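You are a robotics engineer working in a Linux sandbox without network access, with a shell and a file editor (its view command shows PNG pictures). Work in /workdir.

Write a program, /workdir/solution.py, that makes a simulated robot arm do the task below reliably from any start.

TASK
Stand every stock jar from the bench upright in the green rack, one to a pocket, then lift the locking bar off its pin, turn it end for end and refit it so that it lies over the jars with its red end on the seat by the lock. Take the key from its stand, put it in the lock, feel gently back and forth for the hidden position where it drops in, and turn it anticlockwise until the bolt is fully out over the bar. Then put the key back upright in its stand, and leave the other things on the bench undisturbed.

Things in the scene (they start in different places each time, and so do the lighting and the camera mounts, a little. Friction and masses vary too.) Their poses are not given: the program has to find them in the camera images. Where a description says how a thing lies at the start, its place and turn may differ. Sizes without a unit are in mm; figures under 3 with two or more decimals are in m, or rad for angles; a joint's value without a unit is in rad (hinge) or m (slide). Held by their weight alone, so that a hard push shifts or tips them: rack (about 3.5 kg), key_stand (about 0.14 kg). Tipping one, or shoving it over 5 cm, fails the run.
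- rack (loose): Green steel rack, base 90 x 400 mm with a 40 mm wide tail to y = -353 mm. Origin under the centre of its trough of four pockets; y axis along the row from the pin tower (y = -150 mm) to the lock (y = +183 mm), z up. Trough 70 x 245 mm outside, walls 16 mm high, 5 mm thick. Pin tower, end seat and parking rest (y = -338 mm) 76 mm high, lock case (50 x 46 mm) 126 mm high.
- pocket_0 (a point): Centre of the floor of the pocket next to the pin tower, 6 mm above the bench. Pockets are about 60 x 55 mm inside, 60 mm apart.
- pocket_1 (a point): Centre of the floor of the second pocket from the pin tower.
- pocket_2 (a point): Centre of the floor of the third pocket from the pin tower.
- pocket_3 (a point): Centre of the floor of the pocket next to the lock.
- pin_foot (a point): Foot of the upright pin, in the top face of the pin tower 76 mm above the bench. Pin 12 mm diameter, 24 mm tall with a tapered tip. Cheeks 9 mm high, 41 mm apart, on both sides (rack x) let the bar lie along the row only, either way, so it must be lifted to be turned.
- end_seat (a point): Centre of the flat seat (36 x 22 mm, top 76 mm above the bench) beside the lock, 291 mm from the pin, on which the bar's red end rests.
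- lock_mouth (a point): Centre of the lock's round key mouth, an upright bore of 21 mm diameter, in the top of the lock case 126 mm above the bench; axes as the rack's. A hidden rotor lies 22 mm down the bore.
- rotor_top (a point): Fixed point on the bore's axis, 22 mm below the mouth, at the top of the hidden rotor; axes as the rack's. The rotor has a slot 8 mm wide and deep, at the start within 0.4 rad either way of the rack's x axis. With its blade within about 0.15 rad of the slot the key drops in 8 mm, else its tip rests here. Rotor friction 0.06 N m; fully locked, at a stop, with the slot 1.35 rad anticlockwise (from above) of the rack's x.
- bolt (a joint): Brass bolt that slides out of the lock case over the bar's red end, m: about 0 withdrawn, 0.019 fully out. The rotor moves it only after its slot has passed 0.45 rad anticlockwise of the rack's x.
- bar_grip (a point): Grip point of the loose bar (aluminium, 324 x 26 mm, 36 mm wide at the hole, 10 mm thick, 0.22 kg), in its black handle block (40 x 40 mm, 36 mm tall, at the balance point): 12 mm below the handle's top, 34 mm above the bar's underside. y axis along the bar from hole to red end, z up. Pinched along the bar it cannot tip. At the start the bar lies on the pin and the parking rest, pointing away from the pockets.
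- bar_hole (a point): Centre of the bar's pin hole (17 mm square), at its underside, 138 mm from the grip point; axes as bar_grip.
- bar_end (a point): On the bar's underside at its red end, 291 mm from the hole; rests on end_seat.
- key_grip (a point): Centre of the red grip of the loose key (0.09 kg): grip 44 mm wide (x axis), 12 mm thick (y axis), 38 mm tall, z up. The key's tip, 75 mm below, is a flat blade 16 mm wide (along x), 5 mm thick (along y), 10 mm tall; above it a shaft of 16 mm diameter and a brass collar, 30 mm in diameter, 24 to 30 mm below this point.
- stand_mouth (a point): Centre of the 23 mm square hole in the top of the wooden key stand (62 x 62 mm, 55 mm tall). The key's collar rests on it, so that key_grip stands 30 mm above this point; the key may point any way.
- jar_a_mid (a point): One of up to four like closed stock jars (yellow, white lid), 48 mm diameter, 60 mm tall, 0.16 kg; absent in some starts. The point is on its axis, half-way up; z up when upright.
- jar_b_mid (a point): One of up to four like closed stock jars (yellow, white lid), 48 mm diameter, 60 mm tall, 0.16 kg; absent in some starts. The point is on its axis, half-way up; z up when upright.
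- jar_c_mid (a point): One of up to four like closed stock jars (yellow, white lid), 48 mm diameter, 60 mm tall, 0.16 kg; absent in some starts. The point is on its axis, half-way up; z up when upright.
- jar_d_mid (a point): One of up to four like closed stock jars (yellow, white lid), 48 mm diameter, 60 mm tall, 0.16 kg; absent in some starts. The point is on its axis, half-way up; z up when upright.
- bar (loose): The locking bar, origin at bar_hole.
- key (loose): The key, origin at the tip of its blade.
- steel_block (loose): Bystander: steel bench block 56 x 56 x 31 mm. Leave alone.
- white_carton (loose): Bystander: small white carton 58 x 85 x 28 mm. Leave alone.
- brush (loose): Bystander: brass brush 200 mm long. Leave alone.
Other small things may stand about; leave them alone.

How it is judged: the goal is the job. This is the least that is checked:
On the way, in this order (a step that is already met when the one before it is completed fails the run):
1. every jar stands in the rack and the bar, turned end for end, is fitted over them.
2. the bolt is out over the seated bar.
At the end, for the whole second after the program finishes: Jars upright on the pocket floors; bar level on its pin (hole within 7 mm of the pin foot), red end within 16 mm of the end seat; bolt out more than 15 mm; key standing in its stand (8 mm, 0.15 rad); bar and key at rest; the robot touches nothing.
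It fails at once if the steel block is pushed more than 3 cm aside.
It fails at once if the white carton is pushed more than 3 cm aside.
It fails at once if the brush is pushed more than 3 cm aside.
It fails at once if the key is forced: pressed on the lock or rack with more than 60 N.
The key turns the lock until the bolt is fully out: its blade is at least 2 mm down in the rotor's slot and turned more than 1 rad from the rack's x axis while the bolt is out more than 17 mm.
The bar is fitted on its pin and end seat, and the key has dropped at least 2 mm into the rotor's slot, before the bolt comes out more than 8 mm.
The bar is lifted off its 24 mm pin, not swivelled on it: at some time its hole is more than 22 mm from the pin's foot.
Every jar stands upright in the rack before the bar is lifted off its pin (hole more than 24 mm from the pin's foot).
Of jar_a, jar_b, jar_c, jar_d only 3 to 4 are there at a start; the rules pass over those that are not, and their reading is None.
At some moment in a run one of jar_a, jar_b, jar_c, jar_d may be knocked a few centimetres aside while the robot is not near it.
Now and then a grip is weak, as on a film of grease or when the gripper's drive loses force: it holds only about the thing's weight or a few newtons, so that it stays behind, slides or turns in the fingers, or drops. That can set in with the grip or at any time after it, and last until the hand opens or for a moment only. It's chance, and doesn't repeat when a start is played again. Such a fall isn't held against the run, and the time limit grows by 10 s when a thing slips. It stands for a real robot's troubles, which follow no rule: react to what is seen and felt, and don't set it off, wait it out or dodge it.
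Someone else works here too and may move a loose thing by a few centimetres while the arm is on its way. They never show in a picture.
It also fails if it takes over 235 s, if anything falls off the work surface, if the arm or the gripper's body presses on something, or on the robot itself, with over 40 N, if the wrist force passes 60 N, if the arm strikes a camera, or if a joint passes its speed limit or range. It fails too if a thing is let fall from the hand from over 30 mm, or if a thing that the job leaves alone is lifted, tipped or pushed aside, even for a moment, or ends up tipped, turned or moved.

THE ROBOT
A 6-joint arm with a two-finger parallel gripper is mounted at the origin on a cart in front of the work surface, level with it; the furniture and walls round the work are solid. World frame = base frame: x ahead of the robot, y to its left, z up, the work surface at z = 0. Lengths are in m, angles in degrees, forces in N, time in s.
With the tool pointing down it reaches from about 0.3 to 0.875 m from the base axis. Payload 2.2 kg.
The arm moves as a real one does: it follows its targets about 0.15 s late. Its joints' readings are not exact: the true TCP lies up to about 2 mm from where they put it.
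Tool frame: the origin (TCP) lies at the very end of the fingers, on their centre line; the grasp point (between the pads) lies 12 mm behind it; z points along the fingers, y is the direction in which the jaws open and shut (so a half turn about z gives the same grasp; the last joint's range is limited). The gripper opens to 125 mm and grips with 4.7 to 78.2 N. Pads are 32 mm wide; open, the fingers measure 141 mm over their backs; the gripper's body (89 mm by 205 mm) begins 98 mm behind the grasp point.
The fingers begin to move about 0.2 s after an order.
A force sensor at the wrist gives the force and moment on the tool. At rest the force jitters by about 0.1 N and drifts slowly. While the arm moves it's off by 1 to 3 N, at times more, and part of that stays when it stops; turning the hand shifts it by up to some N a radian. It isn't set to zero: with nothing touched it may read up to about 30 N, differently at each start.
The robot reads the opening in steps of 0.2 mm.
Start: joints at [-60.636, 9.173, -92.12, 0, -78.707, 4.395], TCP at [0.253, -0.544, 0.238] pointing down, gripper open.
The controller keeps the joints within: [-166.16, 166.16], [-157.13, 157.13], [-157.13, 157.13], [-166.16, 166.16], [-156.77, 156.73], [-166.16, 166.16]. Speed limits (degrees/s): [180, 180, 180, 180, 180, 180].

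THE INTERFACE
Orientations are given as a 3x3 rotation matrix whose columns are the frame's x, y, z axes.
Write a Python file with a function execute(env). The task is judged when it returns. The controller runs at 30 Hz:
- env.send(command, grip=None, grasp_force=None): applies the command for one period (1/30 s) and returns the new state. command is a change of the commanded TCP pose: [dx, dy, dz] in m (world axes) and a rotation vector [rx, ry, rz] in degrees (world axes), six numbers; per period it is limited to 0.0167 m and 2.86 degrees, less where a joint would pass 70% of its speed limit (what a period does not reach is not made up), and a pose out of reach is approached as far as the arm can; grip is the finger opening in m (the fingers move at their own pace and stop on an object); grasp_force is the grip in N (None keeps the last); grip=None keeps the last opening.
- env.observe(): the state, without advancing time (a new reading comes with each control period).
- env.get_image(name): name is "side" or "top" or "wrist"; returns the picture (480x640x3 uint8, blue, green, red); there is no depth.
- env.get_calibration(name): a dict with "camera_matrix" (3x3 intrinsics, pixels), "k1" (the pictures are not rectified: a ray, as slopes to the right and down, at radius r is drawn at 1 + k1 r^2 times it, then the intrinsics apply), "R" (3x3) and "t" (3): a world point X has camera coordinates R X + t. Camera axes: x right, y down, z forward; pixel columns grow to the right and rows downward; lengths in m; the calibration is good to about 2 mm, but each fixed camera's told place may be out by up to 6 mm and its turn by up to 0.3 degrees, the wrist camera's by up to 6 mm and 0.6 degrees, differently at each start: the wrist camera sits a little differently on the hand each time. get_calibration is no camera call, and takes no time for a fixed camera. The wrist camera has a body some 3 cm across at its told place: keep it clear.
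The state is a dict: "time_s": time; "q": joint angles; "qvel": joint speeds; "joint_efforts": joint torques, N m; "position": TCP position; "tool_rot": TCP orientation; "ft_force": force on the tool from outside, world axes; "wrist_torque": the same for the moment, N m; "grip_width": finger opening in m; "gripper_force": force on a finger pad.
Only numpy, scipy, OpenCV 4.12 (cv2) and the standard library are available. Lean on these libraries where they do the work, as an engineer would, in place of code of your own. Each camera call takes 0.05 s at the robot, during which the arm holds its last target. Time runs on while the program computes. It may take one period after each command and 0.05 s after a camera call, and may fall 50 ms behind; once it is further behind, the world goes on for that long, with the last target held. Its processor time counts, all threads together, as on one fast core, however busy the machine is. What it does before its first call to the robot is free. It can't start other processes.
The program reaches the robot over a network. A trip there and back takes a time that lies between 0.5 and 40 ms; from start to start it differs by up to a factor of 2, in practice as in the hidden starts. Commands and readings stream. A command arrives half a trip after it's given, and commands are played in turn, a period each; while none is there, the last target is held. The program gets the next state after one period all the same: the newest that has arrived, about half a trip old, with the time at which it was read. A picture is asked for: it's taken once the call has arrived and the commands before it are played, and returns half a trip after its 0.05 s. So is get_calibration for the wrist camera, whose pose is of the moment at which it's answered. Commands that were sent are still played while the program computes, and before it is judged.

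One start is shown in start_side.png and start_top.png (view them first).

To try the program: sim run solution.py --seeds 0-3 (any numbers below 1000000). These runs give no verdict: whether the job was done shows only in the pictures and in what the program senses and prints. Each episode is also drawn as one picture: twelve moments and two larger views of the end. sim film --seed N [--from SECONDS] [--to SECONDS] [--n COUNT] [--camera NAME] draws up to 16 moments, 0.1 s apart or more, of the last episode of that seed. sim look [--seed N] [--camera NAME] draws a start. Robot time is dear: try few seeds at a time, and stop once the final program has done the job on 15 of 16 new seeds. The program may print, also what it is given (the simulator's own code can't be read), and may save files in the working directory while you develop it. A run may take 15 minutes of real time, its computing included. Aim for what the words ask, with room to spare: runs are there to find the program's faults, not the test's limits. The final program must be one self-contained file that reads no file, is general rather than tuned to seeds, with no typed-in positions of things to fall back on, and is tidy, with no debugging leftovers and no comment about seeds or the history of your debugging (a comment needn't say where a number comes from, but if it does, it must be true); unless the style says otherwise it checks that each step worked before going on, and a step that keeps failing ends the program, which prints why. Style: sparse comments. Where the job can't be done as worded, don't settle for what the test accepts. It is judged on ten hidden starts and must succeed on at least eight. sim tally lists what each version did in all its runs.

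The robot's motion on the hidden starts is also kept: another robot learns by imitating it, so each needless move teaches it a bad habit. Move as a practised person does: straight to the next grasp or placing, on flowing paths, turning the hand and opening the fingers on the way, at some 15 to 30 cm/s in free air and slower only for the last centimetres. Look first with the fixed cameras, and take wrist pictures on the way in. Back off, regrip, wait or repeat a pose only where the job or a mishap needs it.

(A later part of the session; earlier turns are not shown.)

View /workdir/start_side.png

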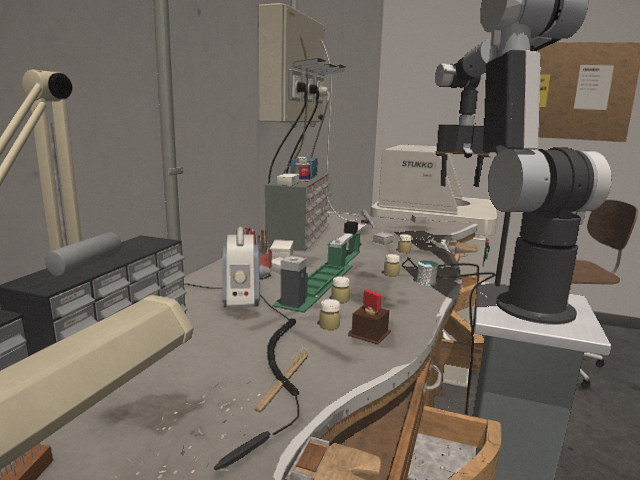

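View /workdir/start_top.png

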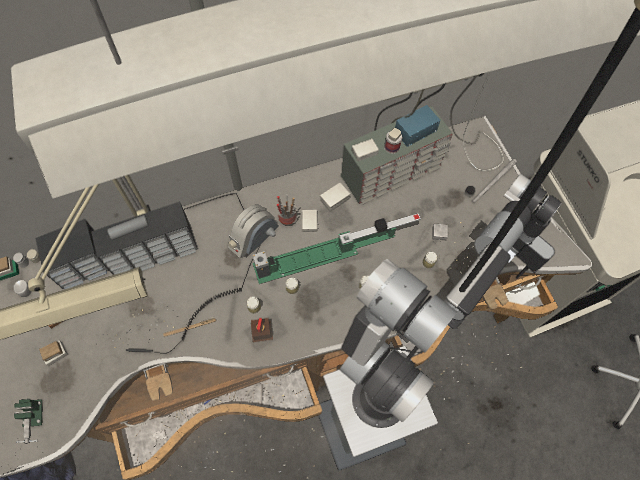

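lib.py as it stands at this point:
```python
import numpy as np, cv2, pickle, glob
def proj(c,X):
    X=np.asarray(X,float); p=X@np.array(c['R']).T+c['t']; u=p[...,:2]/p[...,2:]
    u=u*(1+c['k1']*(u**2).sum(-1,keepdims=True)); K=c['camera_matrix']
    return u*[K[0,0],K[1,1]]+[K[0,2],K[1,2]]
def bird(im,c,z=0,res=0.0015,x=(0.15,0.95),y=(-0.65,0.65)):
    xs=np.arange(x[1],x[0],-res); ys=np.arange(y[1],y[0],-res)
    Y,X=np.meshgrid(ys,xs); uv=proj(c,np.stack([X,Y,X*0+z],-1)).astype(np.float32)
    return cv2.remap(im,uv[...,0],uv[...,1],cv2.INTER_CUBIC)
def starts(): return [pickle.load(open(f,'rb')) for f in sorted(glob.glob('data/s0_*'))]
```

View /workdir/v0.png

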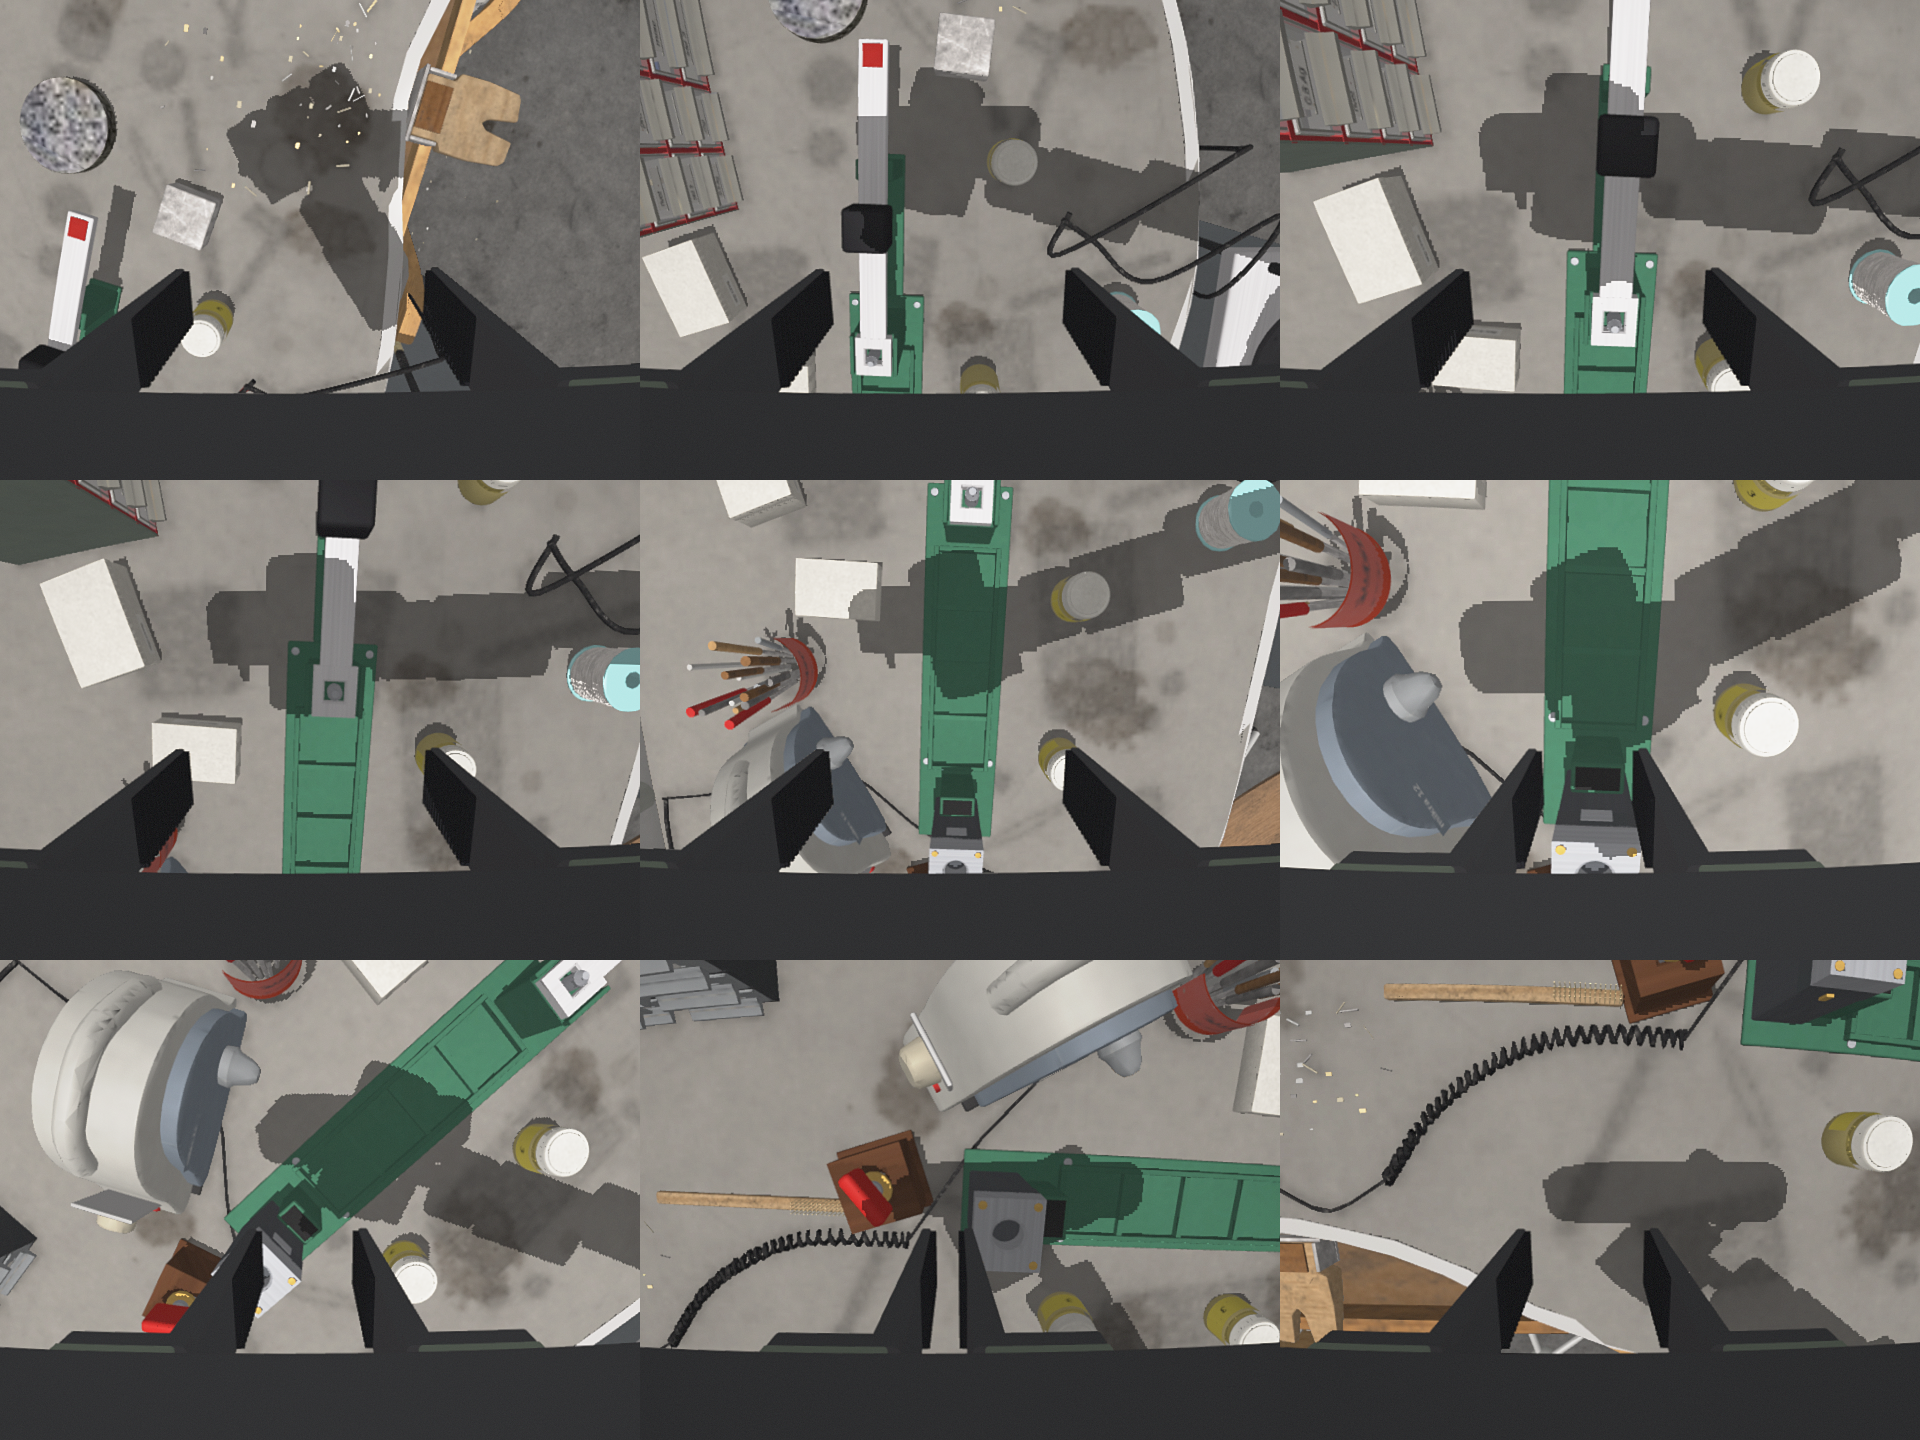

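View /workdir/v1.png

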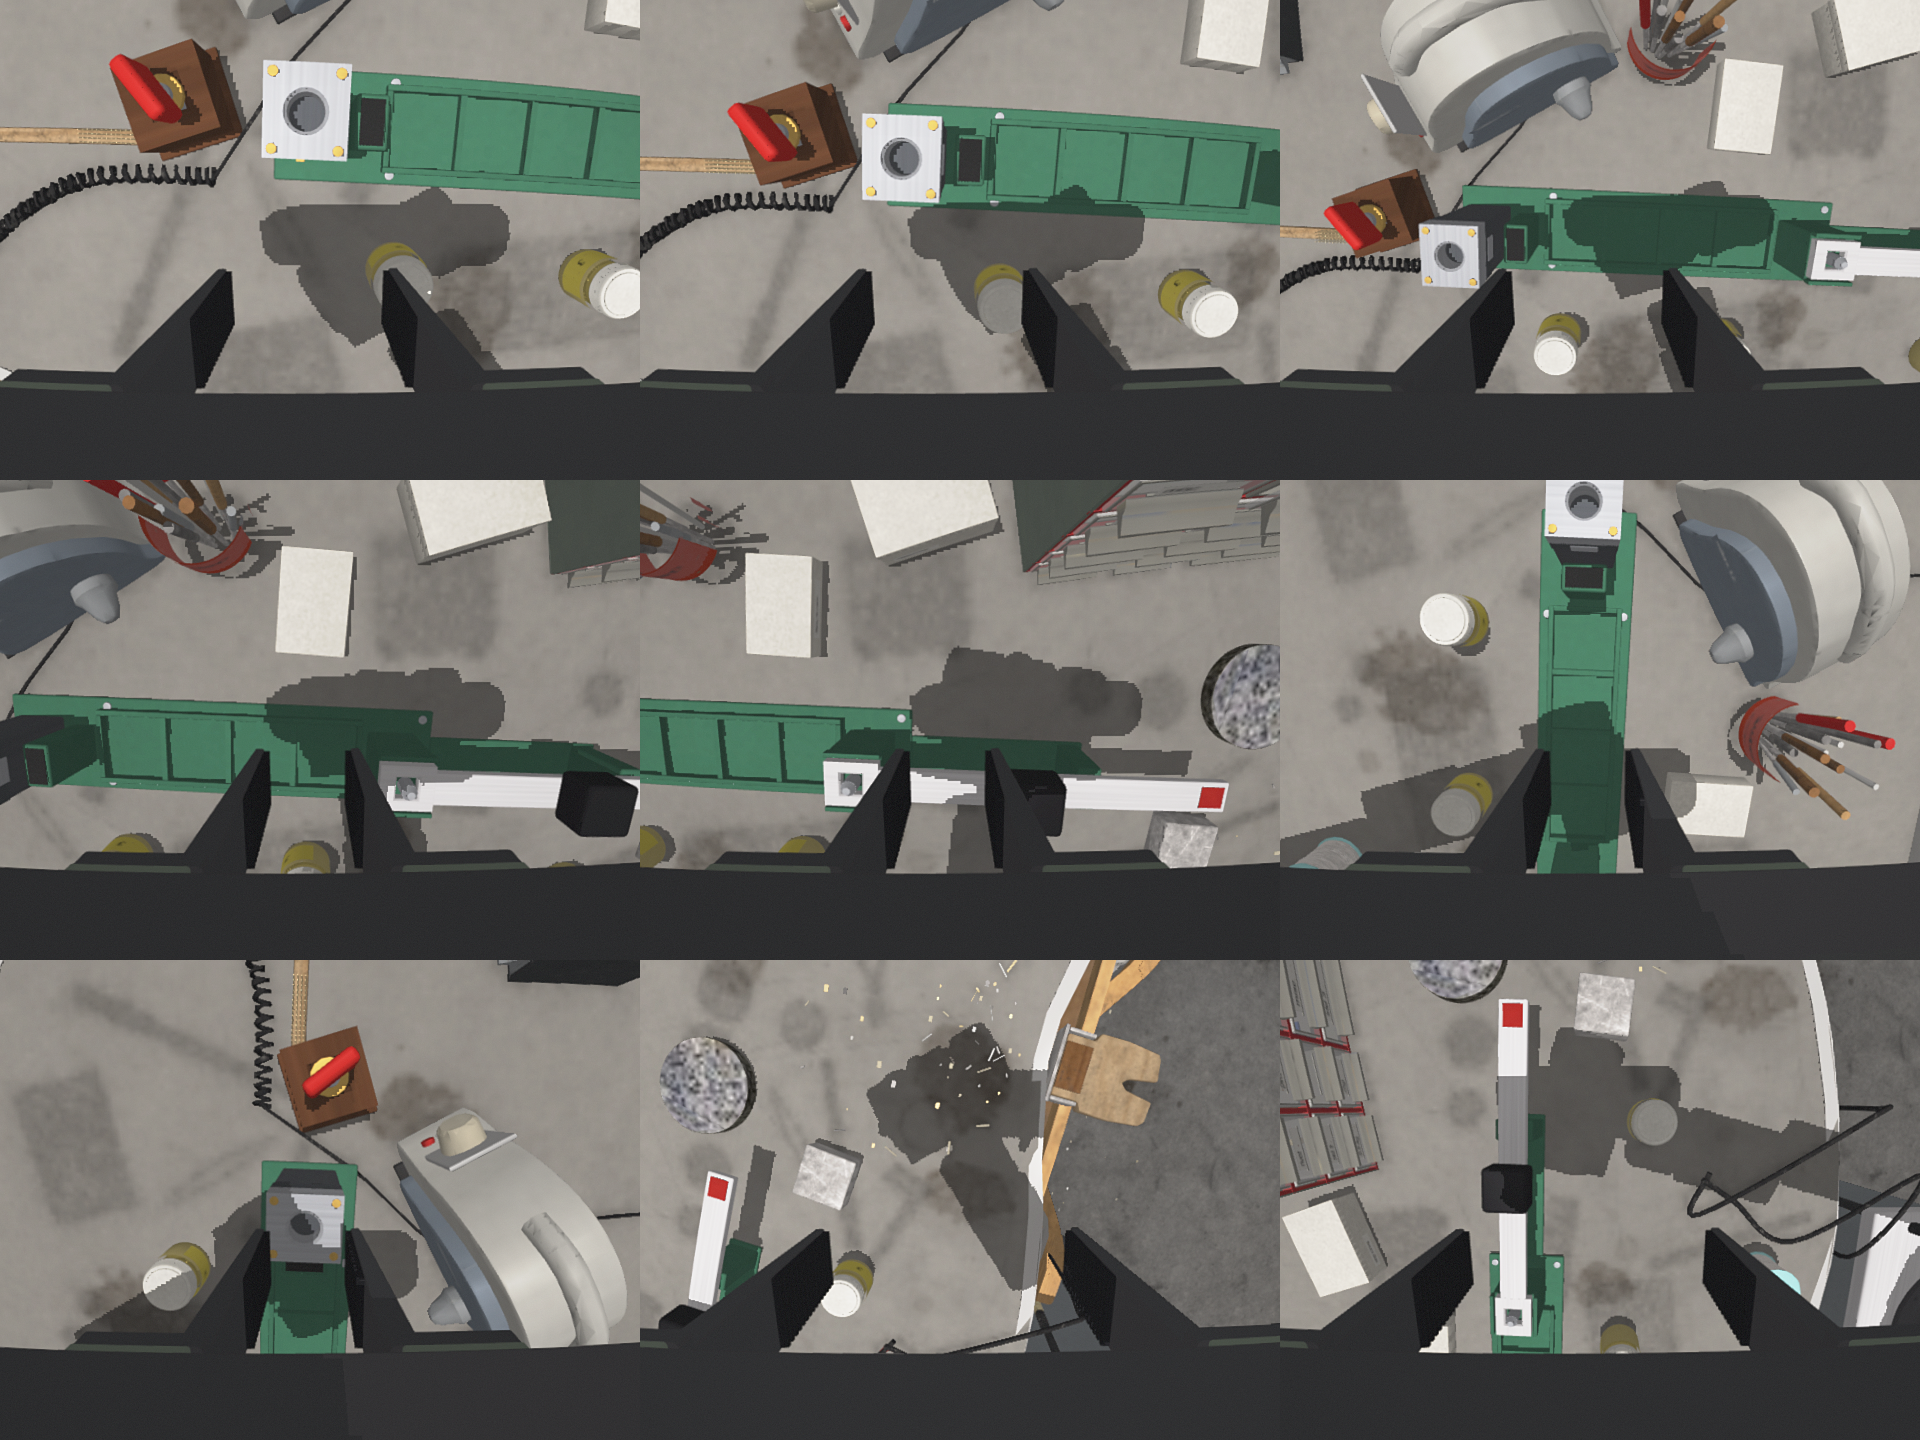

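```bash
cd /workdir; cat > cal.py <<'E'
from lib import *
from scipy.optimize import least_squares
from scipy.spatial.transform import Rotation as Ro
np.set_printoptions(precision=4,suppress=True,linewidth=200)
log,pics=pickle.load(open('data/p1.pkl','rb'))
def blobs(m,lo,hi):
    n,l,st,c=cv2.connectedComponentsWithStats(m.astype(np.uint8)); return [c[i] for i in range(1,n) if lo<st[i,4]<hi]
def cam(p,e):
    s=p['s2']; c=dict(p['c']); Rt=s['tool_rot']; C=-c['R'].T@c['t']+Rt@e[:3]
    R=c['R']@Rt@Ro.from_rotvec(e[3:6]).as_matrix().T@Rt.T; c['R']=R; c['t']=-R@C; return c
def back(c,uv,z):
    u=cv2.undistortPoints(np.array(uv,float).reshape(-1,1,2),c['camera_matrix'],np.array([c['k1'],0,0,0])).reshape(-1,2)
    d=np.c_[u,np.ones(len(u))]@c['R']; C=-c['R'].T@c['t']; return C+d*((z-C[2])/d[:,2:])
# approximate picks (picture index, u, v)
pk={'s1':[(10,273,71),(12,147,225),(8,341,245),(11,232,123)],
's2':[(10,342,73),(12,191,227),(8,398,247),(11,293,125),(6,280,369),(5,294,374),(15,333,48)],
's3':[(10,270,152),(12,147,279),(11,232,193),(16,274,240)],
's4':[(10,339,155),(12,193,281),(8,392,305),(11,293,195),(5,338,375),(15,272,49),(7,293,321)],
'b1':[(10,396,82),(11,360,116),(12,273,196),(13,107,226),(5,286,281),(15,344,137),(8,428,202)],
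'b2':[(10,389,176),(5,350,284),(15,266,133),(9,571,84)],
'b3':[(12,545,210),(13,422,240),(14,261,238),(3,295,262),(4,295,171),(5,294,12),(2,215,302)],
'b4':[(3,369,264),(4,370,175),(5,365,15),(2,277,304)],
'r':[(2,233,55),(14,571,317),(1,77,227)]}
obs=[]
for k,v in pk.items():
  for i,u,w in v:
    im=pics[i]['im'].astype(float); r=14 if k=='r' else 8
    y0=max(w-r,0); P=im[y0:w+r+1,u-r:u+r+1]
    f={'s':(P[...,2]-P[...,0])/(P.sum(-1)+30),'b':P[...,2],'r':(P[...,2]-P[...,1])}[k[0]]
    lo=np.percentile(f,20); hi=f.max(); wt=np.clip((f-lo)/(hi-lo)*3-1,0,1)
    Y,X=np.mgrid[:f.shape[0],:f.shape[1]]; obs.append((k,i,(wt*X).sum()/wt.sum()+u-r,(wt*Y).sum()/wt.sum()+y0))
names=list(pk); X0=[back(pics[pk[k][0][0]]['c'],pk[k][0][1:],{'s':.126,'b':.006,'r':.086}[k[0]])[0] for k in names]
use=[o for o in obs if pics[o[1]]['tag']=='end']
def res(x,ob):
    X=x[6:].reshape(-1,3); return np.array([proj(cam(pics[i],x),X[names.index(k)])-[u,v] for k,i,u,v in ob])
r=least_squares(lambda x:np.r_[res(x,use).ravel(),(x[8:18:3]-.127)*2000],np.r_[np.zeros(6),np.ravel(X0)],loss='soft_l1',f_scale=.5,x_scale=.001)
e=r.x[:6]
if __name__=='__main__':
  print(e[:3]*1000,np.degrees(e[3:])); print(r.x[6:].reshape(-1,3))
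  for o,d in zip(obs,res(r.x,obs)): print(o[:2],pics[o[1]]['tag'],d.round(2))
  from scipy.spatial.transform import Slerp
  for i in (1,4,11):
    p=pics[i]; a=[s for _,_,s in log if s['time_s']<=p['t0']+1e-6][-1]; b=p['s1']
    for f in (-1,-.5,0,.5,1):
      q=dict(p); c=dict(p['c']); C=-c['R'].T@c['t']+(a['position']-b['position'])*(1-f); c['t']=-c['R']@C; q['c']=c
      print(i,f,np.mean([proj(cam(q,e),r.x[6:].reshape(-1,3)[names.index(k)])-[u,v] for k,j,u,v in obs if j==i],0))
E
python3 cal.py
```

```text
[ 3.4911 -2.1305  1.1879] [-0.4094  0.0363  0.1462]
[[ 0.6176  0.2768  0.127 ]
 [ 0.6157  0.2407  0.127 ]
 [ 0.5774  0.2786  0.1269]
 [ 0.5757  0.2426  0.127 ]
 [ 0.6318  0.1897  0.0085]
 [ 0.5555  0.1933  0.0084]
 [ 0.6167 -0.1033  0.0087]
 [ 0.5424 -0.0996  0.0073]
 [ 0.5672 -0.3616  0.0874]]
('s1', 10) end [-0.3  -0.06]
('s1', 12) end [0.28 5.84]
('s1', 8) end [ 0.12 -0.48]
('s1', 11) mid [-11.74  14.78]
('s2', 10) end [-0.16  0.44]
('s2', 12) end [-0.16  0.16]
('s2', 8) end [ 0.21 -0.2 ]
('s2', 11) mid [-13.71  14.96]
('s2', 6) end [-0.5  -0.19]
('s2', 5) end [ 0.15 -0.04]
('s2', 15) end [ 0.05 -0.1 ]
('s3', 10) end [-0.13  0.06]
('s3', 12) end [-0.19  0.1 ]
('s3', 11) mid [-11.06  12.62]
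('s3', 16) end [0.13 0.36]
('s4', 10) end [-0.14  0.04]
('s4', 12) end [-0.12  0.07]
('s4', 8) end [ 0.29 -0.33]
('s4', 11) mid [-13.07  12.41]
('s4', 5) end [ 0.13 -0.01]
('s4', 15) end [-0.11 -0.09]
('s4', 7) end [ 0.07 -0.13]
('b1', 10) end [0.24 0.34]
('b1', 11) mid [-10.39  10.03]
('b1', 12) end [-0.03 -0.49]
('b1', 13) end [-0.21 -0.72]
('b1', 5) end [3.   0.12]
('b1', 15) end [-1.3  -0.29]
('b1', 8) end [ 0.39 -0.75]
('b2', 10) end [0.07 0.52]
('b2', 5) end [-3.39  0.14]
('b2', 15) end [ 1.2  -0.12]
('b2', 9) end [0.12 0.68]
('b3', 12) end [-3.33 -0.83]
('b3', 13) end [0.25 0.16]
('b3', 14) end [0.17 0.21]
('b3', 3) end [-0.07  0.01]
('b3', 4) mid [ -0.63 -14.49]
('b3', 5) end [ 1.87 -0.16]
('b3', 2) end [-3.07  0.2 ]
('b4', 3) end [ 0.31 -0.19]
('b4', 4) mid [ -1.76 -14.63]
('b4', 5) end [-0.04  0.11]
('b4', 2) end [-0.34  0.1 ]
('r', 2) end [0.1  0.12]
('r', 14) end [ 0.13 -0.07]
('r', 1) mid [10.65 -6.65]
1 -1 [-9.9875 13.4844]
1 -0.5 [-4.9054  8.5011]
1 0 [0.2279 3.4836]
1 0.5 [ 5.4119 -1.5676]
1 1 [10.6462 -6.6518]
4 -1 [ 0.5401 14.6146]
4 -0.5 [0.1062 7.3084]
4 0 [-0.328   0.0104]
4 0.5 [-0.7626 -7.2784]
4 1 [ -1.1975 -14.5566]
11 -1 [ 12.7004 -13.6366]
11 -0.5 [ 6.2279 -6.6825]
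11 0 [-0.0403  0.0631]
11 0.5 [-6.1125  6.6079]
11 1 [-11.9964  12.9593]
```

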